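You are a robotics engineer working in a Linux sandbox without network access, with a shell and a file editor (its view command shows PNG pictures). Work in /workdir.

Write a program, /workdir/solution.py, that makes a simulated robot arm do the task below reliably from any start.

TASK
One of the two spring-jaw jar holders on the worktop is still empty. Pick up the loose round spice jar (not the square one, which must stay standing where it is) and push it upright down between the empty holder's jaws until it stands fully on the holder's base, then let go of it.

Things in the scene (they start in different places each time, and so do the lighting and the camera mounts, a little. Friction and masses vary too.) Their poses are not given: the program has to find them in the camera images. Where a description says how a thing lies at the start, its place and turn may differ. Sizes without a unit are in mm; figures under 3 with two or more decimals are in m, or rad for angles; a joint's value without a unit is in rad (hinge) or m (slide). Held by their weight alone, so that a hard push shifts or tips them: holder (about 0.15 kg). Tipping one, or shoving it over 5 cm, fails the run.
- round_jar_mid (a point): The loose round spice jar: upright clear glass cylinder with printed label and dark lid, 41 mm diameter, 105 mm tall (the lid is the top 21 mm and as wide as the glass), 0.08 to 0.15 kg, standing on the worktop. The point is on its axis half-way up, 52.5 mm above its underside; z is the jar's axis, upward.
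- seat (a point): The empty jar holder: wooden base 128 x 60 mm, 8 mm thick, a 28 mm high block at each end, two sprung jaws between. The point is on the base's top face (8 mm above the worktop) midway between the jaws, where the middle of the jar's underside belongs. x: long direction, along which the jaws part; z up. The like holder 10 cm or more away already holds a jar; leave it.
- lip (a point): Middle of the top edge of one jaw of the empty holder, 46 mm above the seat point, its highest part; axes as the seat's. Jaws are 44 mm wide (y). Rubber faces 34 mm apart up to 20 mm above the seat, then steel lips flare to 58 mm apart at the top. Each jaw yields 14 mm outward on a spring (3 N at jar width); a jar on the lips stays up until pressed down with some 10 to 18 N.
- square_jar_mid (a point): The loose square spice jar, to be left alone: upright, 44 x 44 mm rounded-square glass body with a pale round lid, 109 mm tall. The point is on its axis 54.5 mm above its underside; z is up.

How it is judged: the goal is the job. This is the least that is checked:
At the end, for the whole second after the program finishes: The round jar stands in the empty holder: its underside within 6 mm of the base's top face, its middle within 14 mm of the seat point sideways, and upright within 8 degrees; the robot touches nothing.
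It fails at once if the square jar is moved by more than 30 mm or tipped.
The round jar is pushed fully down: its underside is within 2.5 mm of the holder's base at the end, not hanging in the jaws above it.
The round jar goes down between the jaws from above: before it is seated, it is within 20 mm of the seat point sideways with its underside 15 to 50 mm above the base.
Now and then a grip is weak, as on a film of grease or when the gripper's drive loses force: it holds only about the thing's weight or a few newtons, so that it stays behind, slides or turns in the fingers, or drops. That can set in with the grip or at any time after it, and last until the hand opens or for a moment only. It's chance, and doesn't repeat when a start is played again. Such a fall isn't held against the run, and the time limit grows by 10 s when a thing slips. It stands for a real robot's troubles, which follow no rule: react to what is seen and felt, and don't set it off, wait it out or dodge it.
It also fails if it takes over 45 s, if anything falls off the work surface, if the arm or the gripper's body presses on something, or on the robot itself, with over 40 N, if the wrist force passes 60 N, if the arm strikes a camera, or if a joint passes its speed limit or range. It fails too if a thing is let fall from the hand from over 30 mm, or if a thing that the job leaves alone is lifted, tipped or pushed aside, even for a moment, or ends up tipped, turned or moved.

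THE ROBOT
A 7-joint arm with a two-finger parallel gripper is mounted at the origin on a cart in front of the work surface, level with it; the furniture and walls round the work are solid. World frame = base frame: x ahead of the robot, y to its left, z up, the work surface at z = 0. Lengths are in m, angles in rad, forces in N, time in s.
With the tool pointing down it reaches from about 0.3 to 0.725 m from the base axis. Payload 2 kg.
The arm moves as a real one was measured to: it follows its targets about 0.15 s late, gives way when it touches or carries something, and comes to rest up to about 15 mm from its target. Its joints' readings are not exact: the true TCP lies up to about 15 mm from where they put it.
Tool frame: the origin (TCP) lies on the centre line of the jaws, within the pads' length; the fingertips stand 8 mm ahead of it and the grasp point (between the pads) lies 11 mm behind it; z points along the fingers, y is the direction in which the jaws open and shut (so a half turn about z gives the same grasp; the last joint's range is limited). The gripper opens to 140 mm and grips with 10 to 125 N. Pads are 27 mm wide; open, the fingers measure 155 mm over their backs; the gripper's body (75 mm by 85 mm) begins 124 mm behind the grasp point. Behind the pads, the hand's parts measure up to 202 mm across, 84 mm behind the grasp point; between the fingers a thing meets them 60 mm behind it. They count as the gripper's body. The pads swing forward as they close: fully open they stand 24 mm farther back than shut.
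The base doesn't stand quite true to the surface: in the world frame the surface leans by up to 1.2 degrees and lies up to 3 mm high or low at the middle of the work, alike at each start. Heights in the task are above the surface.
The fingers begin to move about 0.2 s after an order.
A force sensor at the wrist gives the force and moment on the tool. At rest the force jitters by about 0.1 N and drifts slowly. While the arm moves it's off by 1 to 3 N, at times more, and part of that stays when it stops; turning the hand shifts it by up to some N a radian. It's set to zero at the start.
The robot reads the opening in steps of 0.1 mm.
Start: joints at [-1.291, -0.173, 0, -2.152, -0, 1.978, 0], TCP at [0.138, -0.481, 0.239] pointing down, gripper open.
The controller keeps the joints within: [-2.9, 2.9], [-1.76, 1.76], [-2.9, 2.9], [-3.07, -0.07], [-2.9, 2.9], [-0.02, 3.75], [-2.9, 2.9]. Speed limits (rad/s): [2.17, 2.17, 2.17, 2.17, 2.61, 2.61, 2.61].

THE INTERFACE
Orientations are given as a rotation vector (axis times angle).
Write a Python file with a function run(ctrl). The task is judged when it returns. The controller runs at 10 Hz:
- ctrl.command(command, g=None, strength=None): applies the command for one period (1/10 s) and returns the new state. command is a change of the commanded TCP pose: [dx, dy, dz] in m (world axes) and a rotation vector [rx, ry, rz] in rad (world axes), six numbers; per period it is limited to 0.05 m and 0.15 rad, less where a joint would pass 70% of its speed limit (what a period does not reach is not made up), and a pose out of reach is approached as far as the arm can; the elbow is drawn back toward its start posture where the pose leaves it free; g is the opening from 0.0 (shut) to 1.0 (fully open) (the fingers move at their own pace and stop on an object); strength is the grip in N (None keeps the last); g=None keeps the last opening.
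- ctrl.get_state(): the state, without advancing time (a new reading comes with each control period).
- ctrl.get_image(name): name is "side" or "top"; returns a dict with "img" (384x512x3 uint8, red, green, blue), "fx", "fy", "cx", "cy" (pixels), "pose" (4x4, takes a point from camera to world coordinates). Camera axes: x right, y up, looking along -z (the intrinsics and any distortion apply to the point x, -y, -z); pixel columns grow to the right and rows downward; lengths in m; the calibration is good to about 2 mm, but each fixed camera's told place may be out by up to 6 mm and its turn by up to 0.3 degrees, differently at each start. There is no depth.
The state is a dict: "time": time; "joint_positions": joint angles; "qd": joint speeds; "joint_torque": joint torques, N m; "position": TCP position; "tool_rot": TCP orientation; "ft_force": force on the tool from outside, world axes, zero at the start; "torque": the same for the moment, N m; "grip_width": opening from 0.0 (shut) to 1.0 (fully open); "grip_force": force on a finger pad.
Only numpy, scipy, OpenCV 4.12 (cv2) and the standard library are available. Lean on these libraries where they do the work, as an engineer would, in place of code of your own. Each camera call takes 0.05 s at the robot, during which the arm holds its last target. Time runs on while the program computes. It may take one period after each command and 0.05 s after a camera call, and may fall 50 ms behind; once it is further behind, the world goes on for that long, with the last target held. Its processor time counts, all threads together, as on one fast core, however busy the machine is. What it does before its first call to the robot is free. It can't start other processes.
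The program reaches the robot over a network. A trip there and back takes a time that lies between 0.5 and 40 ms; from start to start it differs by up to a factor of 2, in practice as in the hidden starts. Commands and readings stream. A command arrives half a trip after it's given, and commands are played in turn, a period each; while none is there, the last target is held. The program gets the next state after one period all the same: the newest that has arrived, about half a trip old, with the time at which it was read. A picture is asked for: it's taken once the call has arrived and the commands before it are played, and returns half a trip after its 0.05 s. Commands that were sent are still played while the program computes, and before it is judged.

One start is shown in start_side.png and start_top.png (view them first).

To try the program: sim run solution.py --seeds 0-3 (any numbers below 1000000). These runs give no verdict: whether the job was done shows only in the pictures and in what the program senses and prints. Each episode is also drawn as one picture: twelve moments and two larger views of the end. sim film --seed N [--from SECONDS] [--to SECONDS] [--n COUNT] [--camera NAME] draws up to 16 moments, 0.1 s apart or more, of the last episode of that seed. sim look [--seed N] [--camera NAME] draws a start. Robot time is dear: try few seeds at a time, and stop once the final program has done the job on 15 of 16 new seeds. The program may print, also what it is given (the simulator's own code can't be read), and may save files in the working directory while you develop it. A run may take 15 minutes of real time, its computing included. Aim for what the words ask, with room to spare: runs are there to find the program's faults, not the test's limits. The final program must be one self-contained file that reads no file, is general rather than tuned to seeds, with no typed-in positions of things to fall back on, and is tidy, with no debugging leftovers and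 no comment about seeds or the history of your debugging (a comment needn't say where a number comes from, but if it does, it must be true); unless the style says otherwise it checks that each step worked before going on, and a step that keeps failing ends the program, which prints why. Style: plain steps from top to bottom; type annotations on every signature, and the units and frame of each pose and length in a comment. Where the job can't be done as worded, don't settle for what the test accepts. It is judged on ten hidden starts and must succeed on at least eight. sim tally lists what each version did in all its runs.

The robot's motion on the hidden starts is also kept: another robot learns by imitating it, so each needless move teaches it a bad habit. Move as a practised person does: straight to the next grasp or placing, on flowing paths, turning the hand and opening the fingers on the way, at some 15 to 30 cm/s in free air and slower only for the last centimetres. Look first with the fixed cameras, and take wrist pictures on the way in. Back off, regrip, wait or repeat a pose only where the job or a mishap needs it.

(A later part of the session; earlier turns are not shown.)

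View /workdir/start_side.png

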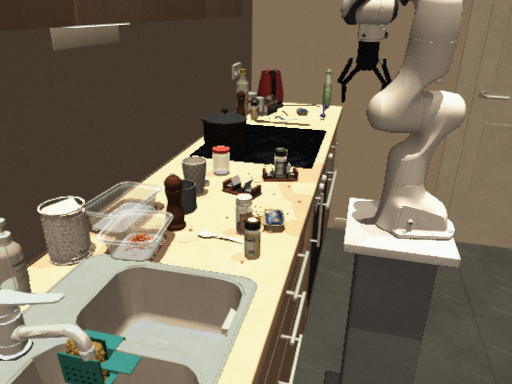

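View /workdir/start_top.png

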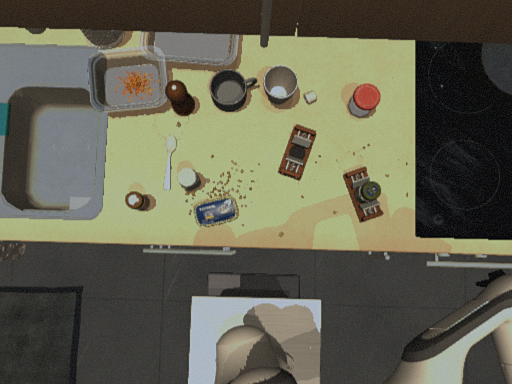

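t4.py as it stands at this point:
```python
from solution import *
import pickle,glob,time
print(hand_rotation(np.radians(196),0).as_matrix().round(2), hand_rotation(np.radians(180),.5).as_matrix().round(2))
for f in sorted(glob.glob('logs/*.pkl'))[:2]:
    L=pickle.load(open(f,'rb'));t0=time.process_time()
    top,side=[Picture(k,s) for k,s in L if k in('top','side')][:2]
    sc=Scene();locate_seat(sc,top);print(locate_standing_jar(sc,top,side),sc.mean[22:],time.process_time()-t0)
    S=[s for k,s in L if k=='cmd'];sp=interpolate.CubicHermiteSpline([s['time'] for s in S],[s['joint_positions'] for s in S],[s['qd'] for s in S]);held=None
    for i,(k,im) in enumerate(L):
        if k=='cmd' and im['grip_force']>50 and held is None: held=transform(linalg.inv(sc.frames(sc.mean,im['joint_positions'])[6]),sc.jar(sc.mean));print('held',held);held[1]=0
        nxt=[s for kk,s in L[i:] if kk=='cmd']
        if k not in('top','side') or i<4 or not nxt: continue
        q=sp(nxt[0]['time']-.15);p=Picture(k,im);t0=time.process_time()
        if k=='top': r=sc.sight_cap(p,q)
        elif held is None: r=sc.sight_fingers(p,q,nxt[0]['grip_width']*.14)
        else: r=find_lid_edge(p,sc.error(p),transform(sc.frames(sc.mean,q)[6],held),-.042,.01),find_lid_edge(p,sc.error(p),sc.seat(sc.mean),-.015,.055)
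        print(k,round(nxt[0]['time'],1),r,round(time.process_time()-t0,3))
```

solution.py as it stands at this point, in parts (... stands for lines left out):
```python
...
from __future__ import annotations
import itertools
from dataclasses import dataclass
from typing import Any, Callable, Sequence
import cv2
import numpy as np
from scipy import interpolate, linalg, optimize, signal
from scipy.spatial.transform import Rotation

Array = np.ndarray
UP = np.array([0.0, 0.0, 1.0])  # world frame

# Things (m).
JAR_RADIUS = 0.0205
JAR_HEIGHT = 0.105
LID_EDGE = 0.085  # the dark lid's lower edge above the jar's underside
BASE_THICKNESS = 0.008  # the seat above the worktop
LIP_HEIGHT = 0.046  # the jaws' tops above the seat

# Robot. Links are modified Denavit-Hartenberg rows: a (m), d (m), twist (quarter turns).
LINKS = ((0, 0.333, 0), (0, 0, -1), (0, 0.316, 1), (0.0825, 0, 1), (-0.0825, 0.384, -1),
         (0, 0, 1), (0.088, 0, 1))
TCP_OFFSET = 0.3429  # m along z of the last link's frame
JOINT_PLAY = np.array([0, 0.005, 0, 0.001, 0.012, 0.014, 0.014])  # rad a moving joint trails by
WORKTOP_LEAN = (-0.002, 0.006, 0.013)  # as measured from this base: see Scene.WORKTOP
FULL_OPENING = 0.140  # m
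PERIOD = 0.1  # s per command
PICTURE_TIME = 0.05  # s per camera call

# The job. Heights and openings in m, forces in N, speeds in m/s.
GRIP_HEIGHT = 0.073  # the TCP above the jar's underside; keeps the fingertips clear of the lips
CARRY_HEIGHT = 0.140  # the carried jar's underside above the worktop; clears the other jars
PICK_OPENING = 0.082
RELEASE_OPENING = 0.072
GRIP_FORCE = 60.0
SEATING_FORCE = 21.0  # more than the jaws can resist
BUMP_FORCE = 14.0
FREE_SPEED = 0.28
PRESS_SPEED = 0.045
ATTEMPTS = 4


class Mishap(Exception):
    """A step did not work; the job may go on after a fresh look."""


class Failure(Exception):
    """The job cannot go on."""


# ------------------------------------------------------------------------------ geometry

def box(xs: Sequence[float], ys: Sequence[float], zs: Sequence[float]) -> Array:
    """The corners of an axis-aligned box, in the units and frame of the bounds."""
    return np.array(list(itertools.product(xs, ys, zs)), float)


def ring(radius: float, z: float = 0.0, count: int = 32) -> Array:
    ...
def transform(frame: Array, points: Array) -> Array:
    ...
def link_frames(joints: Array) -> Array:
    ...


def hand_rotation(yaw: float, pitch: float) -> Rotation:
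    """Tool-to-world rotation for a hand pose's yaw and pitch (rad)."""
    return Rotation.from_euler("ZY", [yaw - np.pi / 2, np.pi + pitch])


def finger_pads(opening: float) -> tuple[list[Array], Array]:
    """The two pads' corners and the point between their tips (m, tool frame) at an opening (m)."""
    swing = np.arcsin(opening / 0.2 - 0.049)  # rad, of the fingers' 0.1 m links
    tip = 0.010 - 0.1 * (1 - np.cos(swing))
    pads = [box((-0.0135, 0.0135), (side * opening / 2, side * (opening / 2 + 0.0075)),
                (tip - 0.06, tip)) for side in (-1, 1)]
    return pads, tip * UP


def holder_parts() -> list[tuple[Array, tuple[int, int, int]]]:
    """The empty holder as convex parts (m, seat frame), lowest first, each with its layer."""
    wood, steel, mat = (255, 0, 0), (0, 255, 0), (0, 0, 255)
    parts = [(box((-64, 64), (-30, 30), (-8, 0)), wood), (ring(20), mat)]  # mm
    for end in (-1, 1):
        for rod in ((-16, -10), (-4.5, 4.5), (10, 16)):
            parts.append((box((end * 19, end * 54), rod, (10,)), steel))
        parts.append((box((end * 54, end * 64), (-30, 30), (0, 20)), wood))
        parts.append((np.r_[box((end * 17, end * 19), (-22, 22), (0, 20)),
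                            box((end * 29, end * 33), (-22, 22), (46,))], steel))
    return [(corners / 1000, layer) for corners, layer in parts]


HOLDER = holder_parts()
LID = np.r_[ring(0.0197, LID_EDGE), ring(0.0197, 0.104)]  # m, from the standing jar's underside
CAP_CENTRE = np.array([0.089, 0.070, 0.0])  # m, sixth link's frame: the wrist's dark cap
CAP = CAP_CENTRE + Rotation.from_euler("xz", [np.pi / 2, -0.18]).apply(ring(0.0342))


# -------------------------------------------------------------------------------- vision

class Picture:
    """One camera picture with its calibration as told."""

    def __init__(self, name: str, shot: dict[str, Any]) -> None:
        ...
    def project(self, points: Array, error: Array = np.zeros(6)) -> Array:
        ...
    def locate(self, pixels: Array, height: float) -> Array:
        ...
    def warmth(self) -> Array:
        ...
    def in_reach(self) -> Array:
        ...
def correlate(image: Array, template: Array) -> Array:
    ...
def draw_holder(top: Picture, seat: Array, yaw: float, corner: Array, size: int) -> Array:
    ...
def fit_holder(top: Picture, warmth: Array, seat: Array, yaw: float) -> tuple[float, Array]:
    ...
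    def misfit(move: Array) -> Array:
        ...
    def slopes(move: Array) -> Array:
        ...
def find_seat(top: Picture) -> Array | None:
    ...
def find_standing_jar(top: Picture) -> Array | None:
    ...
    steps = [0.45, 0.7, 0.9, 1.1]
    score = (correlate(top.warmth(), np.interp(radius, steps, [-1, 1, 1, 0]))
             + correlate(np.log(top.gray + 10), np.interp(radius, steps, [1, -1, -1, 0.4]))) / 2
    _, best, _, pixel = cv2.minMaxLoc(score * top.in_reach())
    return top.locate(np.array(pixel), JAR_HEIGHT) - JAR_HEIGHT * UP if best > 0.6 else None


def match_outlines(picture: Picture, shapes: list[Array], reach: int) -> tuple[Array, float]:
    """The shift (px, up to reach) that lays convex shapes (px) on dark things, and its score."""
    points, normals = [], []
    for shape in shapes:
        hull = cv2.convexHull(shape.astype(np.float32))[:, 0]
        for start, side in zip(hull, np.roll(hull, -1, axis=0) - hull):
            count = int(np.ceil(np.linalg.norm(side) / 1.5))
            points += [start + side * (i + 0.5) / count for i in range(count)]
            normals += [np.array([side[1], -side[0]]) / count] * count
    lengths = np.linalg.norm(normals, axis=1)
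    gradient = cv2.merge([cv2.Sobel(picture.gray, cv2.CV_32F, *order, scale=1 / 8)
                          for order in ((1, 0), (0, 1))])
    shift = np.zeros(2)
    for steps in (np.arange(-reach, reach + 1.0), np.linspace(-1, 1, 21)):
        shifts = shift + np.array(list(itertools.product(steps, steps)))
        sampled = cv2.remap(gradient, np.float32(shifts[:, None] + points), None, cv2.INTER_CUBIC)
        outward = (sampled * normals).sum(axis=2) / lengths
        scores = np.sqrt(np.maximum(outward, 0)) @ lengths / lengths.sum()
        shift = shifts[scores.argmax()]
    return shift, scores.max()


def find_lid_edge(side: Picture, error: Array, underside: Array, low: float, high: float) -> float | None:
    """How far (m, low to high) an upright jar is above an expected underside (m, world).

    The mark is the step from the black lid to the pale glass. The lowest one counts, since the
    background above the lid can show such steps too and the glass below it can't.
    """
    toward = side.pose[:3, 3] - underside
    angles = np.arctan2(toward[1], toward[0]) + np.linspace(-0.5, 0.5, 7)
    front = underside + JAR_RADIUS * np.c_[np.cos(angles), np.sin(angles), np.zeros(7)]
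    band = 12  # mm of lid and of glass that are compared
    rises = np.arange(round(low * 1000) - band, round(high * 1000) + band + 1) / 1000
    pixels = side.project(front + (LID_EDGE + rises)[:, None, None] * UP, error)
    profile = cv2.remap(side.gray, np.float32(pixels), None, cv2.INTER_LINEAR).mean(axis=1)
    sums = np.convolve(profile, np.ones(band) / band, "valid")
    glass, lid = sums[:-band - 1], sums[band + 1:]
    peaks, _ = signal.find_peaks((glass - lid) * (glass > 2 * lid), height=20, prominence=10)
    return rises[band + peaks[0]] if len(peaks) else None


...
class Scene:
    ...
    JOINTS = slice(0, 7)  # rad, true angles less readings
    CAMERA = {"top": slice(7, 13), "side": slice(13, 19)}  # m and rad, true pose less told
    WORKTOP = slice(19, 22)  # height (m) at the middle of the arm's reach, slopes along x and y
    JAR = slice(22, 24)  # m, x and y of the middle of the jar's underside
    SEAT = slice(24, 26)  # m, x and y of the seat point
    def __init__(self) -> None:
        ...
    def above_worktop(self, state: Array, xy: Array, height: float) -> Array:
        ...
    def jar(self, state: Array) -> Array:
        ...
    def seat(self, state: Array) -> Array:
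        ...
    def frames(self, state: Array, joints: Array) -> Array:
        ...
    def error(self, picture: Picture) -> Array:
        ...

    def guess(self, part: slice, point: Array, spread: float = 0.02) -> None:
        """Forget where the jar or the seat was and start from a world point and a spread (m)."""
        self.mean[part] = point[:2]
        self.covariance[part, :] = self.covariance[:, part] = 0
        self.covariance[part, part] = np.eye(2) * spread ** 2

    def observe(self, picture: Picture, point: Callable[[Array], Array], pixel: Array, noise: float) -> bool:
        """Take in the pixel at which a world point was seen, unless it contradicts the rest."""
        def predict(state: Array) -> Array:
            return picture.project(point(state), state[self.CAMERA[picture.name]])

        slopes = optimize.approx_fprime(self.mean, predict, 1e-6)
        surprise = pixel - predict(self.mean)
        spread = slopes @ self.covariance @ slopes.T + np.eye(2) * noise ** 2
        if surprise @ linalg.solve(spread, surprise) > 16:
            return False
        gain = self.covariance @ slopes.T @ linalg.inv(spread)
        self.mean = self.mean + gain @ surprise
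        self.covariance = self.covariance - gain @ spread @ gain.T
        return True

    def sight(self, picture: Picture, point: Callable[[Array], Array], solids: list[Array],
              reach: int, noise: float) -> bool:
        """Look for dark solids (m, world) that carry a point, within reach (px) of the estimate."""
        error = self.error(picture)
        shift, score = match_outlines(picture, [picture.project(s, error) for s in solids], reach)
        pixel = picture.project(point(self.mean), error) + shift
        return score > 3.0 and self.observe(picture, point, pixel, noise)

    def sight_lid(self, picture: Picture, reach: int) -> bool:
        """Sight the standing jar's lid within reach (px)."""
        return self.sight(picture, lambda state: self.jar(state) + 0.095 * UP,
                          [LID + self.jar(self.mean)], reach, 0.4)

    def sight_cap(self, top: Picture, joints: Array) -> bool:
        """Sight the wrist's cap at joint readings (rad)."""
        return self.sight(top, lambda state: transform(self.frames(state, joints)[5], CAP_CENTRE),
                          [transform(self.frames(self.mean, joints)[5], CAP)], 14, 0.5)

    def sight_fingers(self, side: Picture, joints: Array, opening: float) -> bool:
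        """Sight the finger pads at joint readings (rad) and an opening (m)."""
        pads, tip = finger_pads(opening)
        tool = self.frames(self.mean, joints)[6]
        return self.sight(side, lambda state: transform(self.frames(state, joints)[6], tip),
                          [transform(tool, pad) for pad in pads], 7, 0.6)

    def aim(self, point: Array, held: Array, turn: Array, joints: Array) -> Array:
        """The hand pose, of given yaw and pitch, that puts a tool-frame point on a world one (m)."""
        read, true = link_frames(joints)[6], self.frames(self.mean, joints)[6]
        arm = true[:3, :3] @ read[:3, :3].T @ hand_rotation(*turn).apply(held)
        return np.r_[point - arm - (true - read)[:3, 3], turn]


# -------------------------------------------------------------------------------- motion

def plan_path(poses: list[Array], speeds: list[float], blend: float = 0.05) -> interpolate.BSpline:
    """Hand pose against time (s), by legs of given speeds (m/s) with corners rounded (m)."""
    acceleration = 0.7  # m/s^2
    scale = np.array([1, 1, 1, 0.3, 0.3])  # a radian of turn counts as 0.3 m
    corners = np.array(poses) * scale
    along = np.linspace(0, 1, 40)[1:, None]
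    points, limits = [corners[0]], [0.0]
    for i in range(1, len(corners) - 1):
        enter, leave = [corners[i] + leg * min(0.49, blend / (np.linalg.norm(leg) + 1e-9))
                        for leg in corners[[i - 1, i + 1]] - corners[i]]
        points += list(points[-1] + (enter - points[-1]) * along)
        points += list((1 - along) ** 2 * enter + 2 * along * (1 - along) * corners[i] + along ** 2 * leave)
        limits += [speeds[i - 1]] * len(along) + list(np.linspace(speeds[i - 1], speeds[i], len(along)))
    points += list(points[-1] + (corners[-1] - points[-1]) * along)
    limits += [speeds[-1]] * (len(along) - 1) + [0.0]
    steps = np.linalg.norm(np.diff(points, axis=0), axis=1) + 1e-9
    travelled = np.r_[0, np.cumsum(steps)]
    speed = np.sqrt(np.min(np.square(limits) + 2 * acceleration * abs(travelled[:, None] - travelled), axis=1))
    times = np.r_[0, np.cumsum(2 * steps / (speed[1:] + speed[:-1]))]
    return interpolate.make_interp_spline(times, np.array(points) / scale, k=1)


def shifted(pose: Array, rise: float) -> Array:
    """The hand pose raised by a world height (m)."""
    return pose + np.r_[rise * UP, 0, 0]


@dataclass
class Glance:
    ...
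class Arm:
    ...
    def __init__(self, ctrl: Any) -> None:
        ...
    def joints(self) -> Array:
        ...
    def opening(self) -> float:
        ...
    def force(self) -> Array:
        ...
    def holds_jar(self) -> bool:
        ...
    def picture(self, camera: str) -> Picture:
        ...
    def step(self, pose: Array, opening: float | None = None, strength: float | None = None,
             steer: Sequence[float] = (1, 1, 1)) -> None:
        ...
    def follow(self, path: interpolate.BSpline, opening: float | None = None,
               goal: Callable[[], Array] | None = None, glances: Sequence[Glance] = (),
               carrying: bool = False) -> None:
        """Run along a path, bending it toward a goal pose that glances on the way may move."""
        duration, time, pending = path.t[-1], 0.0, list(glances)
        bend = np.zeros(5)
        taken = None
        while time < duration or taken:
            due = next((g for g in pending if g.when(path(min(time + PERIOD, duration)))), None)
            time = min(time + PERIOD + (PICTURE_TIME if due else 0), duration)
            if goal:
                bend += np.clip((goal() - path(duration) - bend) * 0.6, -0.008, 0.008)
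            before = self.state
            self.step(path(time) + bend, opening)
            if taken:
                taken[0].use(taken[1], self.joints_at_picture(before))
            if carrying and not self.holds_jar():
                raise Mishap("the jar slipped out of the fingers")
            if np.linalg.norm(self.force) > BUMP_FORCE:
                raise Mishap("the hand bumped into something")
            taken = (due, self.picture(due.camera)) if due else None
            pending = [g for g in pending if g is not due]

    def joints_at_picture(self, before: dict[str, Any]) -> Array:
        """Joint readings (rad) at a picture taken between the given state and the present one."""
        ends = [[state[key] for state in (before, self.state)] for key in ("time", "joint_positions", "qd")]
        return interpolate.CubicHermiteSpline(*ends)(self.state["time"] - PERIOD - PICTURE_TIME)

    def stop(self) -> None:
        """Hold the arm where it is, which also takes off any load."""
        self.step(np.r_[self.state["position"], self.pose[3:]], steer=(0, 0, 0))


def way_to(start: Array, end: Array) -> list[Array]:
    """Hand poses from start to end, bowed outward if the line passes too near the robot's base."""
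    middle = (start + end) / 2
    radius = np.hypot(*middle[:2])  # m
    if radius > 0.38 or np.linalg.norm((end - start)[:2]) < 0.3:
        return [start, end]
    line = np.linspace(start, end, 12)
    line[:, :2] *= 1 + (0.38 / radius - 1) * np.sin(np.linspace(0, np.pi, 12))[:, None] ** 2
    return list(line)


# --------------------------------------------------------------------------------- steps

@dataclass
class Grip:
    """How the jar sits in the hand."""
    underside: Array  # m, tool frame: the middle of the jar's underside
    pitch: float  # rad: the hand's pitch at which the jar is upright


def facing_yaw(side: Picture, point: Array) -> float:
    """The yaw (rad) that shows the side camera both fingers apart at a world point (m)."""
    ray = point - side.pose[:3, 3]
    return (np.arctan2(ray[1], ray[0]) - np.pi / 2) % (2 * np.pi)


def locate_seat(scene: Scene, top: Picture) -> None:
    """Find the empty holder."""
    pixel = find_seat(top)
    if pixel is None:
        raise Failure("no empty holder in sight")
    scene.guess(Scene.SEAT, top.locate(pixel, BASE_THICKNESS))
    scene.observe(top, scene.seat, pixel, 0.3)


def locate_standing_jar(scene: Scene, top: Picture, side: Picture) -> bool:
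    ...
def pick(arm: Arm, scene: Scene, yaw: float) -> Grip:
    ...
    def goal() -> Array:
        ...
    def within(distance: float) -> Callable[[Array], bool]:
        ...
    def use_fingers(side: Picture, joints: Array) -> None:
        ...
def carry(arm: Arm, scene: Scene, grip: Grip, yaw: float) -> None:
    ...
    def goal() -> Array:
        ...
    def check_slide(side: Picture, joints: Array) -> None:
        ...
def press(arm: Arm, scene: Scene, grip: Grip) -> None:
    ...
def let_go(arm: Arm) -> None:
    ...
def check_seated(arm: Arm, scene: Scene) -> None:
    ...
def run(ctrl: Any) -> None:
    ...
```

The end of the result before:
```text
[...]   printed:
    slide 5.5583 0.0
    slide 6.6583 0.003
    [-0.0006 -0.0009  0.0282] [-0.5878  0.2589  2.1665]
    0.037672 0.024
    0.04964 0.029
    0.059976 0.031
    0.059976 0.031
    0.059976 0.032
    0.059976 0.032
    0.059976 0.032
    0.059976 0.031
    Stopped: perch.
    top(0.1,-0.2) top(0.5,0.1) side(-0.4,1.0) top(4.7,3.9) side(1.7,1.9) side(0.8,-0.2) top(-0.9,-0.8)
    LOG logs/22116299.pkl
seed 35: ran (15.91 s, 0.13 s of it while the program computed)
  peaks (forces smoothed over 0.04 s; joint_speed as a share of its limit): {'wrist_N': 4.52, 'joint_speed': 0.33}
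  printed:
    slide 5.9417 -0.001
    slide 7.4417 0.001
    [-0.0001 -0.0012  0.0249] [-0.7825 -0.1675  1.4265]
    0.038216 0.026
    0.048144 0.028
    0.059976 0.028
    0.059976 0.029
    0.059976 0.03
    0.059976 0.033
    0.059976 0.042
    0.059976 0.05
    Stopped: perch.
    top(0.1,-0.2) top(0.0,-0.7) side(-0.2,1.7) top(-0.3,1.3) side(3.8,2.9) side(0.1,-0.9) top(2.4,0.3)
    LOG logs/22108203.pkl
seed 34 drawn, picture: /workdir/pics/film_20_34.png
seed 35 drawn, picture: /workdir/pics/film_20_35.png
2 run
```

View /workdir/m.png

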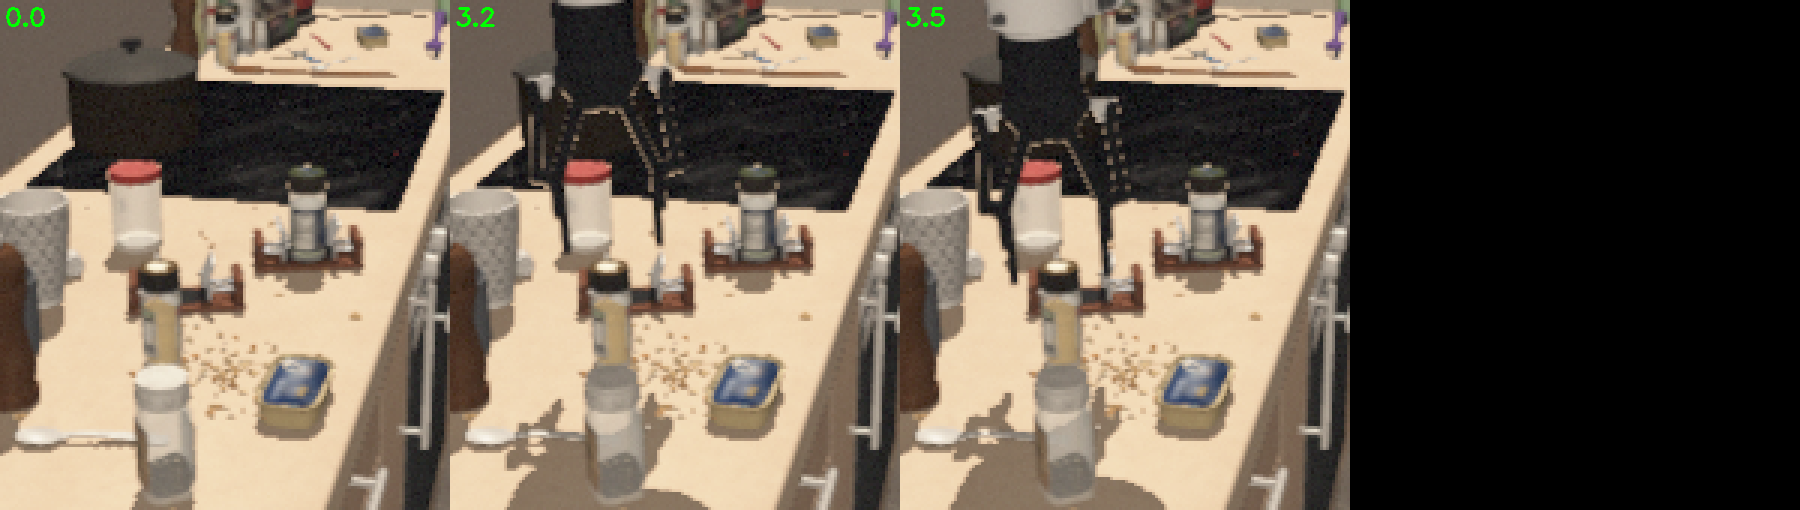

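```bash
cd /workdir; python3 - <<'E'
s=open('solution.py').read()
def rep(a,b):
    global s
    assert s.count(a)==1,(s.count(a),a); s=s.replace(a,b)
def between(a,b,new):
    global s
    i=s.index(a);j=s.index(b,i) if b else len(s); s=s[:i]+new+s[j:]

rep("GRIP_HEIGHT = 0.073 ","GRIP_HEIGHT = 0.074 ")
rep("PICK_OPENING = 0.082\n","TRAVEL_HEIGHT = 0.185  # the empty hand's TCP above the worktop\nPICK_OPENING = 0.082\n")
rep("RELEASE_OPENING = 0.072\n","NARROW_OPENING = 0.066\n")
rep("ATTEMPTS = 4\n","ATTEMPTS = 4\nLAST_RETRY = 30.0  # s; a later one could not be finished in time\n")
between("def finger_pads","def holder_parts",'''def finger_tip(opening: float) -> float:
    """The fingertips' z (m, tool frame) at an opening (m); they swing on 0.1 m links."""
    return 0.010 - 0.1 * (1 - np.cos(np.arcsin(opening / 0.2 - 0.049)))


def finger_pads(opening: float, length: float) -> list[Array]:
    """The corners (m, tool frame) of the pads' last length (m) at an opening (m)."""
    tip = finger_tip(opening)
    return [box((-0.0135, 0.0135), (side * opening / 2, side * (opening / 2 + 0.0075)), (tip - length, tip))
            for side in (-1, 1)]


''')
between("def match_outlines","def find_lid_edge",'''def find_lying_jar(before: Picture, top: Picture) -> tuple[Array, Array] | None:
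    """The middle of the lid (m, world) and the axis, toward the lid, of a jar that has fallen over."""
    cooling = np.clip((before.warmth() - top.warmth()) / 0.1, -1, 1)
    darkening = np.clip(1 - top.gray / (before.gray + 1), 0, 1)
    black = np.maximum(cooling, 0) * darkening ** 2 * top.in_reach()  # shadows darken but don't cool
    _, best, _, peak = cv2.minMaxLoc(cv2.GaussianBlur(black, (0, 0), 3))
    if best < 0.15:
        return None
    _, labels = cv2.connectedComponents(np.uint8(black > best / 2))
    rows, columns = np.nonzero(labels == labels[peak[::-1]])
    lid = top.locate(np.array([columns.mean(), rows.mean()]), JAR_RADIUS)
    axes = ring(1.0, count=120)
    glass = np.array(list(itertools.product(np.linspace(0.014, 0.09, 20), np.linspace(-0.018, 0.018, 9))))
    points = lid - glass[:, :1] * axes[:, None] + glass[:, 1:] * np.cross(UP, axes)[:, None]
    change = np.maximum(cooling, -cooling / 2)
    cover = cv2.remap(change, np.float32(top.project(points)), None, cv2.INTER_LINEAR).mean(axis=1)
    return (lid, axes[cover.argmax()]) if cover.max() > 0.3 else None


def is_cluttered(before: Picture, top: Picture, corners: Array) -> bool:
    """Whether a bulky grey or blue thing stands in both pictures within a convex area (m, world)."""
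    cool = [warmth < np.median(warmth[top.in_reach()]) - 0.06 for warmth in (before.warmth(), top.warmth())]
    things = cv2.morphologyEx(np.uint8(cool[0] & cool[1]), cv2.MORPH_OPEN, np.ones((7, 7)))
    area = cv2.fillConvexPoly(np.zeros_like(things), cv2.convexHull(np.int32(top.project(corners))), 1)
    return np.count_nonzero(things & area) > 10


def outline_scores(gradient: Array, shape: Array, shifts: Array) -> tuple[Array, float]:
    """How sharply brightness rises out of a convex shape (px) at each shift (px), and its girth (px)."""
    points, normals = [], []
    hull = cv2.convexHull(shape.astype(np.float32))[:, 0]
    for start, side in zip(hull, np.roll(hull, -1, axis=0) - hull):
        count = int(np.ceil(np.linalg.norm(side) / 1.5))
        points += [start + side * (i + 0.5) / count for i in range(count)]
        normals += [np.array([side[1], -side[0]]) / count] * count
    lengths = np.linalg.norm(normals, axis=1)
    sampled = cv2.remap(gradient, np.float32(shifts[:, None] + points), None, cv2.INTER_CUBIC)
    return np.sqrt(np.maximum((sampled * normals).sum(axis=2) / lengths, 0)) @ lengths, lengths.sum()


def match_outlines(picture: Picture, shapes: list[Array], blanks: list[Array], reach: int) -> Array | None:
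    """The shift (px, up to reach) that lays the shapes (px) on dark things and the blanks on none."""
    gradient = cv2.merge([cv2.Sobel(picture.gray, cv2.CV_32F, *order, scale=1 / 8)
                          for order in ((1, 0), (0, 1))])
    shift = np.zeros(2)
    for steps in (np.arange(-reach, reach + 1.0), np.linspace(-1, 1, 21)):
        shifts = shift + np.array(list(itertools.product(steps, steps)))
        scores, girths = zip(*[outline_scores(gradient, shape, shifts) for shape in shapes])
        penalty = sum(outline_scores(gradient, blank, shifts)[0] for blank in blanks)
        best = np.argmax(sum(scores) - penalty)
        shift = shifts[best]
    return shift if sum(scores)[best] / sum(girths) > 3.0 else None


''')
between("    def observe(","    def aim(",'''    def observe(self, picture: Picture, point: Callable[[Array], Array], pixel: Array,
                noise: tuple[float, float]) -> bool:
        """Take in the pixel (noise in px) at which a world point was seen, unless it is far off."""
        def predict(state: Array) -> Array:
            return picture.project(point(state), state[self.CAMERA[picture.name]])

        slopes = optimize.approx_fprime(self.mean, predict, 1e-6)
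        surprise = pixel - predict(self.mean)
        spread = slopes @ self.covariance @ slopes.T + np.diag(noise) ** 2
        if surprise @ linalg.solve(spread, surprise) > 25:
            return False
        gain = self.covariance @ slopes.T @ linalg.inv(spread)
        self.mean = self.mean + gain @ surprise
        self.covariance = self.covariance - gain @ spread @ gain.T
        return True

    def sight(self, picture: Picture, point: Callable[[Array], Array], solids: list[Array], reach: int,
              noise: tuple[float, float] = (0.4, 0.4), blanks: Sequence[Array] = ()) -> bool:
        """Look for dark solids (m, world) that carry a point, within reach (px) of the estimate."""
        error = self.error(picture)
        shift = match_outlines(picture, [picture.project(solid, error) for solid in solids],
                               [picture.project(blank, error) for blank in blanks], reach)
        if shift is None:
            return False
        return self.observe(picture, point, picture.project(point(self.mean), error) + shift, noise)

    def sight_lid(self, picture: Picture, reach: int) -> bool:
        """Sight the standing jar's lid within reach (px)."""
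        return self.sight(picture, lambda state: self.jar(state) + LID_MIDDLE * UP,
                          [LID + self.jar(self.mean)], reach)

    def sight_cap(self, top: Picture, joints: Array) -> bool:
        """Sight the wrist's cap at joint readings (rad)."""
        return self.sight(top, lambda state: transform(self.frames(state, joints)[5], CAP_CENTRE),
                          [transform(self.frames(self.mean, joints)[5], CAP)], 14)

    def sight_fingers(self, side: Picture, joints: Array, opening: float) -> bool:
        """Sight the fingertips, with nothing beyond them, at joint readings (rad) and an opening (m)."""
        pads, tip = finger_pads(opening, 0.025), finger_tip(opening) * UP  # m, tool frame
        tool = self.frames(self.mean, joints)[6]
        return self.sight(side, lambda state: transform(self.frames(state, joints)[6], tip),
                          [transform(tool, pad) for pad in pads], 8, (0.4, 0.9),
                          [transform(tool, pad + 0.036 * UP) for pad in pads])

''')
rep("LID_EDGE = 0.085 ","LID_MIDDLE = 0.095  # above the jar's underside\nLID_EDGE = 0.085 ")
between("def plan_path","def shifted",'''def plan_path(poses: list[Array], speeds: list[float], end_speed: float = 0.0) -> interpolate.BSpline:
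    """Hand pose against time (s), by legs of given speeds (m/s) with the corners rounded."""
    acceleration = 0.7  # m/s^2
    scale = np.array([1, 1, 1, 0.3, 0.3])  # a radian of turn counts as 0.3 m
    corners = np.array(poses) * scale
    along = np.linspace(0, 1, 40)[1:, None]
    points, limits = [corners[0]], [0.0]
    for i in range(1, len(corners) - 1):
        # The rounding takes up to 0.09 m of a level leg and 0.045 m of a vertical one.
        enter, leave = [corners[i] + leg / max(2.05, np.linalg.norm(leg / [0.09, 0.09, 0.045, 0.09, 0.09]))
                        for leg in corners[[i - 1, i + 1]] - corners[i]]
        points += list(points[-1] + (enter - points[-1]) * along)
        points += list((1 - along) ** 2 * enter + 2 * along * (1 - along) * corners[i] + along ** 2 * leave)
        limits += [speeds[i - 1]] * len(along) + list(np.linspace(speeds[i - 1], speeds[i], len(along)))
    points += list(points[-1] + (corners[-1] - points[-1]) * along)
    limits += [speeds[-1]] * (len(along) - 1) + [end_speed]
    steps = np.linalg.norm(np.diff(points, axis=0), axis=1) + 1e-9  # m
    travelled = np.r_[0, np.cumsum(steps)]
    apart = abs(travelled[:, None] - travelled)
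    speed = np.sqrt(np.min(np.square(limits) + 2 * acceleration * apart, axis=1))
    times = np.r_[0, np.cumsum(2 * steps / (speed[1:] + speed[:-1]))]
    return interpolate.make_interp_spline(times, np.array(points) / scale, k=1)


def way_over(start: Array, end: Array) -> list[Array]:
    """Hand poses from start up to the end's height and across to it, well clear of the robot's base."""
    way = [start] if start[2] > end[2] - 0.01 else [start, shifted(start, end[2] - start[2])]
    line = np.linspace(way[-1], end, 5)
    bow = 0.38 / np.hypot(*line[2, :2]) - 1  # keeps the middle 0.38 m from the base axis
    if bow < 0 or np.linalg.norm((end - start)[:2]) < 0.4:
        return way + [end]
    line[:, :2] *= 1 + bow * np.array([[0], [0.7], [1], [0.7], [0]])
    return way + list(line[1:])


''')
rep("""               carrying: bool = False) -> None:
        \"\"\"Run along a path, bending it toward a goal pose that glances on the way may move.\"\"\"""","""               check: Callable[[], None] | None = None) -> None:
        \"\"\"Run along a path, bending it toward a goal pose that glances on the way may move.\"\"\"""")
rep("""            if carrying and not self.holds_jar():
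                raise Mishap("the jar slipped out of the fingers")
""","""            if check:
                check()
""")
between("    def stop(self)","# -----------------------------------------------------------------------","""    def open_fingers(self, opening: float) -> None:
        \"\"\"Open to a gap (m) without moving, and wait until the pads are off the jar.\"\"\"
        for _ in range(10):
            self.step(self.pose, opening, steer=(0, 0, 0))
            if self.opening > 0.052:
                return
        raise Failure("the fingers do not open")

    def close_fingers(self) -> None:
        \"\"\"Close gently on the jar without moving, then grip it firmly.\"\"\"
        for _ in range(10):
            self.step(self.pose, 0.0, GRIP_FORCE / 2)
            if self.state["grip_force"] > GRIP_FORCE / 4 or self.opening < 0.03:
                break
        self.step(self.pose, 0.0, GRIP_FORCE)
        if not self.holds_jar():
            raise Mishap("the fingers did not close on the jar")

    def unload(self) -> None:
        \"\"\"Take the target back to where the arm is, which halts it and takes off any load.\"\"\"
        here = np.r_[self.state["position"], self.pose[3:]]
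        self.step((self.pose + here) / 2, steer=(0, 0, 0))
        self.pose = here


""")
between("def locate_seat",None,'''def at_holder(scene: Scene, point: Array) -> bool:
    """Whether a world point (m) lies over the empty holder's jaws."""
    return np.linalg.norm((point - scene.seat(scene.mean))[:2]) < 0.03


def locate_seat(scene: Scene, top: Picture) -> bool:
    """Find the empty holder."""
    pixel = find_seat(top)
    if pixel is None:
        return False
    scene.guess(Scene.SEAT, top.locate(pixel, BASE_THICKNESS))
    return scene.observe(top, scene.seat, pixel, (0.3, 0.3))


def locate_standing_jar(scene: Scene, top: Picture, side: Picture) -> bool:
    """Find the round jar if it stands on the worktop or in the holder's jaws."""
    underside = find_standing_jar(top)
    if underside is None:
        return False
    scene.jar_rise, scene.jar_axis = 0.0, UP
    if at_holder(scene, underside):
        rise = find_lid_edge(side, scene.error(side), scene.seat(scene.mean), -0.01, 0.04)
        scene.jar_rise = BASE_THICKNESS + max(rise or 0.0, 0.0)
    scene.guess(Scene.JAR, top.locate(top.project(underside + JAR_HEIGHT * UP), scene.jar_rise + JAR_HEIGHT))
    if not scene.sight_lid(top, 6):
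        return False
    scene.sight_lid(side, 9)
    return True


def locate_lying_jar(scene: Scene, before: Picture, top: Picture) -> None:
    """Find the fallen jar by what has changed, and make sure that the hand can get at it."""
    found = find_lying_jar(before, top)
    if found is None:
        raise Failure("the round jar is nowhere in sight")
    lid, axis = found
    scene.jar_rise, scene.jar_axis = JAR_RADIUS, axis
    scene.guess(Scene.JAR, lid - LID_MIDDLE * axis)
    scene.observe(top, lambda state: scene.jar(state) + LID_MIDDLE * axis, top.project(lid), (0.7, 0.7))
    if np.hypot(*(lid + 0.23 * axis)[:2]) < 0.3:  # m: the leaning wrist from the base axis
        raise Failure("the fallen jar points at the robot, so the hand can't lean over its lid")
    fingers = box((-0.03, 0.04), (-0.05, 0.05), (0,)) @ np.array([axis, np.cross(UP, axis), UP])
    if is_cluttered(before, top, lid + fingers):
        raise Failure("there is no room for the fingers beside the fallen jar")


def grasp_turn(scene: Scene, yaw: float) -> Array:
    """Yaw and pitch (rad) for gripping the jar: straight down at the given yaw if it stands.

    For a lying jar the hand leans 45 degrees over the lid; leaning as far the other way then
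    stands the jar up. Of the two ways round, the one that centres the last joint is taken.
    """
    if scene.jar_axis[2] > 0.5:
        return np.array([yaw, 0.0])
    x, y, _ = scene.jar(scene.mean)
    easy = np.arctan2(y, x) + np.radians(250)
    across = np.arctan2(scene.jar_axis[1], scene.jar_axis[0]) + np.pi / 2
    half_turns = round((easy - across) / np.pi)
    return np.array([across + half_turns * np.pi, (-1) ** half_turns * np.pi / 4])


def pick(arm: Arm, scene: Scene, yaw: float) -> Grip:
    """Come down over the jar, sighting the hand on the way, and close on it."""
    turn = grasp_turn(scene, yaw)
    lying = turn[1] != 0
    reach = GRIP_HEIGHT + (0.008 if lying else 0.0)  # m; a leaning pad's corner hangs lower
    held = hand_rotation(*turn).inv().apply(-reach * scene.jar_axis)  # m, tool frame

    def goal() -> Array:
        return scene.aim(scene.jar(scene.mean), held, turn, arm.joints)

    def below(height: float) -> Callable[[Array], bool]:
        return lambda pose: np.linalg.norm((pose - end)[:2]) < 0.03 and pose[2] - end[2] < height

    def use_fingers(side: Picture, joints: Array) -> None:
        scene.sight_fingers(side, joints, arm.opening)

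    end = goal()
    if np.linalg.norm((arm.pose - end)[[0, 1, 3, 4]]) < 0.015:
        path, glances = plan_path([arm.pose, end], [0.12]), []
    else:
        way = way_over(arm.pose, np.r_[end[:2], TRAVEL_HEIGHT, turn])
        path = plan_path(way + [shifted(end, 0.035), end], [FREE_SPEED] * (len(way) - 1) + [0.14, 0.08])
        glances = [Glance(below(0.2), "top", scene.sight_cap),
                   Glance(below(0.055), "side", use_fingers), Glance(below(0.028), "side", use_fingers)]
    arm.follow(path, NARROW_OPENING if lying else PICK_OPENING, goal, glances)
    for _ in range(10):
        arm.step(goal())
        if np.linalg.norm(arm.pose[:3] - arm.state["position"]) < 0.004:
            break
    else:
        raise Mishap("the hand did not get down to the jar")
    arm.close_fingers()
    tool = scene.frames(scene.mean, arm.joints)[6]
    underside = transform(linalg.inv(tool), scene.jar(scene.mean)) * [1, 0, 1]  # the pads centre it
    return Grip(underside, -turn[1], arm.pose)


def carry(arm: Arm, scene: Scene, grip: Grip, yaw: float) -> None:
    """Take the jar over the other jars to just above the lips, watching it for sliding."""
    turn = np.array([yaw, grip.pitch])
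    hover = LIP_HEIGHT + 0.014  # m, the jar's underside above the seat

    def goal() -> Array:
        return scene.aim(scene.seat(scene.mean) + hover * UP, grip.underside, turn, arm.joints)

    def check_grip() -> None:
        if not arm.holds_jar():
            raise Mishap("the jar slipped out of the fingers")
        if arm.state["grip_force"] < 0.8 * GRIP_FORCE and grip.is_under(arm.pose):
            raise Mishap("the grip went weak on lifting")

    def measure_slide(side: Picture, joints: Array) -> None:
        tool = scene.frames(scene.mean, joints)[6]
        rise = find_lid_edge(side, scene.error(side), transform(tool, grip.underside), -0.04, 0.01)
        if rise is not None and abs(rise) > 0.005:
            grip.underside = grip.underside + tool[:3, :3].T @ (rise * UP)

    end = goal()
    over = shifted(end, CARRY_HEIGHT - BASE_THICKNESS - hover)
    way = way_over(arm.pose, over)
    path = plan_path(way + [end], [0.2] + [FREE_SPEED] * (len(way) - 2) + [0.15], PRESS_SPEED)
    glances = [Glance(lambda pose: pose[2] > over[2] - 0.03 and abs(pose[4] - grip.pitch) < 0.03,
                      "side", measure_slide),
               Glance(lambda pose: np.linalg.norm((pose - over)[:2]) < 0.04, "top", scene.sight_cap),
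               Glance(lambda pose: np.linalg.norm((pose - end)[:3]) < 0.035, "side", measure_slide)]
    check_grip()
    arm.follow(path, None, goal, glances, check_grip)


def push_down(arm: Arm, scene: Scene, grip: Grip) -> bool:
    """Push until something firm stops the jar (True) or the fingers are down at the lips (False)."""
    seat = scene.seat(scene.mean)
    pads = np.concatenate(finger_pads(2 * JAR_RADIUS, 0.01))  # m, tool frame
    last = arm.state
    for _ in range(60):
        tool = scene.frames(scene.mean, arm.joints)[6]
        underside = transform(tool, grip.underside) - seat  # m, world axes
        if not arm.holds_jar():
            raise Mishap("the jar slipped out of the fingers")
        stalled = last["position"][2] - arm.state["position"][2] < 0.001
        if min(arm.force[2], last["ft_force"][2] + 8) > (SEATING_FORCE if stalled else SEATING_FORCE + 10):
            return True
        if transform(tool, pads)[:, 2].min() - seat[2] < LIP_HEIGHT + 0.007:
            return False
        speed = PRESS_SPEED
        if underside[2] > LIP_HEIGHT - 0.006 and arm.force[2] < 5:  # line up before entering the lips
            speed *= np.interp(np.linalg.norm(underside[:2]), [0.003, 0.007], [1, 0.1])
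        pose = scene.aim(seat, grip.underside, arm.pose[3:], arm.joints)
        pose[2] = arm.pose[2] - speed * PERIOD
        last = arm.state
        arm.step(pose, steer=(1, 1, 0))
    raise Mishap("the jar did not get down to the base")


def regrip(arm: Arm, scene: Scene, grip: Grip) -> None:
    """Take the jar higher up after the fingers slid down it; briskly, as on the lips it soon tips."""
    arm.unload()
    arm.step(arm.pose, steer=(0, 0, 0))
    side, seat = arm.picture("side"), scene.seat(scene.mean)
    rise = find_lid_edge(side, scene.error(side), seat, -0.01, 0.04)
    if rise is None:
        raise Mishap("the jar turned in the fingers")
    underside = seat + max(rise, 0.0) * UP  # m, world
    start, end = arm.pose, scene.aim(underside, grip.underside, arm.pose[3:], arm.joints)
    for share in (0.0, 0.4, 0.8):
        arm.step(start + share * (end - start), 0.05)
    arm.step(end, 0.0)
    arm.close_fingers()


def press(arm: Arm, scene: Scene, grip: Grip) -> None:
    """Push the jar down between the jaws until the base stops it."""
    for regrips_left in (2, 1, 0):
        if push_down(arm, scene, grip):
            break
        if not regrips_left:
            raise Failure("the fingers keep sliding down the jar")
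        print("The fingers slid down the jar; gripping it afresh.")
        regrip(arm, scene, grip)
    seat = scene.seat(scene.mean)
    height = (transform(scene.frames(scene.mean, arm.joints)[6], grip.underside) - seat)[2]  # m
    if height > 0.008:  # either the jar is jammed, or it had slid down in the fingers
        side = arm.picture("side")
        rise = find_lid_edge(side, scene.error(side), seat, -0.01, 0.055)
        if rise is None or rise > 0.008:
            raise Mishap("the jar stopped short of the base")


def let_go(arm: Arm) -> None:
    """Take the load off, open the fingers and rise clear of the jar."""
    arm.unload()
    arm.open_fingers(NARROW_OPENING)
    arm.follow(plan_path([arm.pose, shifted(arm.pose, 0.075)], [0.2]))
    arm.step(arm.pose)


def check_seated(arm: Arm, scene: Scene) -> None:
    """See that the lid is where a seated jar's belongs."""
    side = arm.picture("side")
    rise = find_lid_edge(side, scene.error(side), scene.seat(scene.mean), -0.015, 0.055)
    if rise is None or abs(rise) > 0.006:
        raise Mishap("the jar is not seen standing on the holder's base")
    print(f"The jar stands in the holder; its lid is seen {rise * 1000:+.0f} mm from the seated height.")


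def put_back(arm: Arm, grip: Grip) -> None:
    """Lower the jar to where it was picked, or until it touches down if it has slid."""
    path = plan_path([arm.pose, np.r_[grip.pose[:2], (arm.pose[2] + grip.pose[2]) / 2, grip.pose[3:]],
                      grip.pose], [0.12, 0.06])
    for time in np.arange(PERIOD, path.t[-1] + 2 * PERIOD, PERIOD):
        arm.step(path(min(time, path.t[-1])))
        if arm.force[2] > 5:
            arm.unload()
            return


def still_stands(arm: Arm, scene: Scene) -> bool:
    """Whether the side camera shows the jar standing about where it was picked; notes the spot."""
    side = arm.picture("side")
    scene.guess(Scene.JAR, scene.jar(scene.mean), 0.006)
    return (scene.jar_axis[2] > 0.5 and scene.sight_lid(side, 5)
            and find_lid_edge(side, scene.error(side), scene.jar(scene.mean), -0.005, 0.005) is not None)


def recover(arm: Arm, scene: Scene, grip: Grip | None, first_top: Picture) -> Grip | None:
    """After a mishap, find the things again. Returns the grip if the jar stays in the hand."""
    arm.unload()
    near_pick = grip is not None and grip.is_under(arm.pose, 0.08)
    if arm.holds_jar() and near_pick:
        put_back(arm, grip)
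    if grip is None or near_pick or not arm.holds_jar():
        grip = None
        arm.open_fingers(NARROW_OPENING)
        if near_pick and still_stands(arm, scene):
            return None
    way = way_over(arm.pose, arm.home)
    arm.follow(plan_path(way, [0.2] + [FREE_SPEED] * (len(way) - 2)))
    arm.step(arm.pose)
    top, side = arm.picture("top"), arm.picture("side")
    locate_seat(scene, top)  # if the jar hides the holder, the old estimate stands
    if grip is None and not locate_standing_jar(scene, top, side):
        locate_lying_jar(scene, first_top, top)
    return grip


def stow_jar(arm: Arm) -> None:
    """Look, pick, carry, press, let go and check; after a mishap, look again and go on."""
    scene = Scene()
    top, side = arm.picture("top"), arm.picture("side")
    if not locate_seat(scene, top):
        raise Failure("no empty holder is in sight")
    if not locate_standing_jar(scene, top, side):
        raise Failure("no loose round jar is in sight")
    yaw = facing_yaw(side, scene.jar(scene.mean))
    grip, mishap = None, None
    for _ in range(ATTEMPTS):
        try:
            if mishap:
                grip = recover(arm, scene, grip, top)
            grip = grip or pick(arm, scene, yaw)
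            if scene.jar_axis[2] < 0.5 or not at_holder(scene, arm.pose[:3]):
                carry(arm, scene, grip, yaw)
            press(arm, scene, grip)
            grip = None
            let_go(arm)
            check_seated(arm, scene)
            return
        except Mishap as caught:
            mishap = caught
            print(f"At {arm.state['time']:.1f} s {mishap}.")
        if arm.state["time"] > LAST_RETRY:
            break
    raise Failure(f"no tries are left, and {mishap}")


def run(ctrl: Any) -> None:
    """Do the job, or stop and say why not."""
    cv2.setNumThreads(1)
    arm = Arm(ctrl)
    try:
        stow_jar(arm)
    except Failure as failure:
        arm.unload()
        arm.step(arm.pose)
        print(f"Giving up: {failure}.")
''')
rep("""    pitch: float  # rad: the hand's pitch at which the jar is upright
""","""    pitch: float  # rad: the hand's pitch at which the jar is upright
    pose: Array  # the hand pose at which it was taken

    def is_under(self, pose: Array, within: float = 0.03) -> bool:
        \"\"\"Whether a hand pose is within a level distance (m) of where the jar was taken.\"\"\"
        return np.linalg.norm((pose - self.pose)[:2]) < within
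""")
open('solution.py','w').write(s)
E
cat > t5.py <<'E'
from solution import *
import pickle,glob,time
np.set_printoptions(precision=3,suppress=True)
for f in sorted(glob.glob('logs/*.pkl')):
    L=pickle.load(open(f,'rb'))
    top,side=[Picture(k,s) for k,s in L if k in('top','side')][:2]
    sc=Scene();o0=sc.observe;txt=[]
    def o(pic,pt,px,n):
        r=px-pic.project(pt(sc.mean),sc.error(pic));ok=o0(pic,pt,px,n);txt.append(f"{pic.name[0]}({r[0]:.1f},{r[1]:.1f}){'' if ok else 'REJ'}");return ok
    locate_seat(sc,top);locate_standing_jar(sc,top,side);sc.observe=o
    S=[s for k,s in L if k=='cmd'];sp=interpolate.CubicHermiteSpline([s['time'] for s in S],[s['joint_positions'] for s in S],[s['qd'] for s in S]);held=None
    for i,(k,im) in enumerate(L):
        if k=='cmd' and im['grip_force']>50: held=1
        nxt=[s for kk,s in L[i:] if kk=='cmd']
        if k not in('top','side') or i<4 or not nxt: continue
        q=sp(nxt[0]['time']-.15);p=Picture(k,im)
        if k=='top': r=sc.sight_cap(p,q)
        elif held is None: r=sc.sight_fingers(p,q,nxt[0]['grip_width']*.14)
        if not r: txt.append('miss');r=1
    print(f,*txt)
o=[]
for f in (21939963,21924708,21945404,21949380,22007700,22108203,22116299):
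    L=pickle.load(open(f'logs/{f}.pkl','rb'));T=[Picture(k,s) for k,s in L if k=='top'];S=[Picture(k,s) for k,s in L if k=='side']
    sc=Scene();locate_seat(sc,T[0]);locate_standing_jar(sc,T[0],S[0]);s0=sc.seat(sc.mean)
    print(f,locate_seat(sc,T[-1]),sc.seat(sc.mean)-s0,locate_standing_jar(sc,T[-1],S[-1]),sc.jar(sc.mean)-s0,find_lying_jar(T[0],T[-1]))
    try: locate_lying_jar(sc,T[0],T[-1])
    except Failure as e: print('  ',e)
    im=cv2.resize(T[-1].rgb.astype(np.uint8)[120:250,160:400],None,fx=3,fy=3,interpolation=cv2.INTER_CUBIC);r=find_lying_jar(T[0],T[-1])
    if r:
        lid,a=r;P=lid+box((-.095,.01),(-.0205,.0205),(0,))@np.array([a,np.cross(UP,a),UP]);cv2.polylines(im,[cv2.convexHull(np.int32((T[-1].project(P)-[160,120]+.5)*3))],True,(255,0,255))
    o.append(im)
cv2.imwrite('m.png',np.vstack([np.hstack(o[1:3]),np.hstack(o[3:5]),np.hstack(o[5:7])])[...,::-1])
E
python3 t5.py
```

View /workdir/m.png

```text
logs/21369192.pkl t(-2.8,-0.5) t(1.2,-1.0) t(-0.1,-0.3) s(1.9,1.9) s(0.3,0.5) s(0.1,0.0) s(0.1,-0.6) t(0.6,-0.7) t(0.6,-0.3) t(0.5,-0.1)
logs/21378823.pkl t(-5.4,2.7) t(1.1,-0.2) t(0.0,0.2) s(2.0,1.1) s(0.3,0.2) s(0.3,-0.5) s(0.3,0.4) t(0.3,-0.7) t(0.0,0.1) t(-0.3,0.0)
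logs/21761877.pkl t(1.9,0.2) s(1.8,1.2) s(0.2,1.9) t(0.7,0.4)
logs/21764533.pkl t(2.8,-1.2) s(3.2,1.3) s(-0.1,-0.3) t(1.3,-1.3)
logs/21765979.pkl t(-0.6,2.9) s(2.2,1.2) s(0.3,0.3) t(-0.1,0.2)
logs/21775648.pkl t(2.0,1.7) s(0.8,1.8) s(-0.1,0.2) t(-2.9,-1.9)
logs/21791171.pkl t(-2.6,0.5) s(3.1,2.6) s(0.5,0.9) t(-0.3,0.3)
logs/21794033.pkl t(1.8,1.7) s(1.2,2.2) s(0.1,0.0) t(-0.3,-1.7)
logs/21924708.pkl t(2.7,-0.3) s(2.8,2.1) s(0.1,-0.6)
logs/21939963.pkl t(3.6,2.6) s(0.9,1.6) s(0.1,0.4) t(-6.3,-1.1)REJ miss
logs/21945404.pkl t(-5.9,-0.5) s(4.3,1.8) s(0.2,0.8)
logs/21949380.pkl t(0.7,1.4) s(3.3,2.1) s(0.6,0.5) t(-0.5,0.3)
logs/22007700.pkl t(4.7,3.9) s(2.6,0.7) s(0.3,0.9) t(-1.0,-0.9)
logs/22108203.pkl t(-0.3,1.3) s(3.9,3.1) s(0.1,-0.8) t(2.6,0.4)
logs/22116299.pkl t(4.7,3.9) s(2.6,0.7) s(0.3,0.9) t(-0.9,-0.9)
21939963 False [0. 0. 0.] False [-0.02   0.14  -0.006] None
   the round jar is nowhere in sight
21924708 True [0. 0. 0.] False [ 0.006  0.508 -0.001] (array([0.439, 0.063, 0.02 ]), array([0.208, 0.978, 0.   ]))
   there is no room for the fingers beside the fallen jar
21945404 True [-0.  0.  0.] False [-0.089  0.365 -0.004] None
   the round jar is nowhere in sight
21949380 True [0.001 0.    0.   ] False [-0.053  0.37  -0.004] (array([0.498, 0.098, 0.02 ]), array([0.629, 0.777, 0.   ]))
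   there is no room for the fingers beside the fallen jar
22007700 False [0. 0. 0.] False [-0.073  0.268 -0.005] None
   the round jar is nowhere in sight
22108203 True [0.003 0.001 0.   ] False [-0.025  0.383 -0.003] (array([ 0.47 , -0.205,  0.02 ]), array([ 0.454, -0.891,  0.   ]))
22116299 True [0. 0. 0.] False [-0.073  0.268 -0.005] None
   the round jar is nowhere in sight
```

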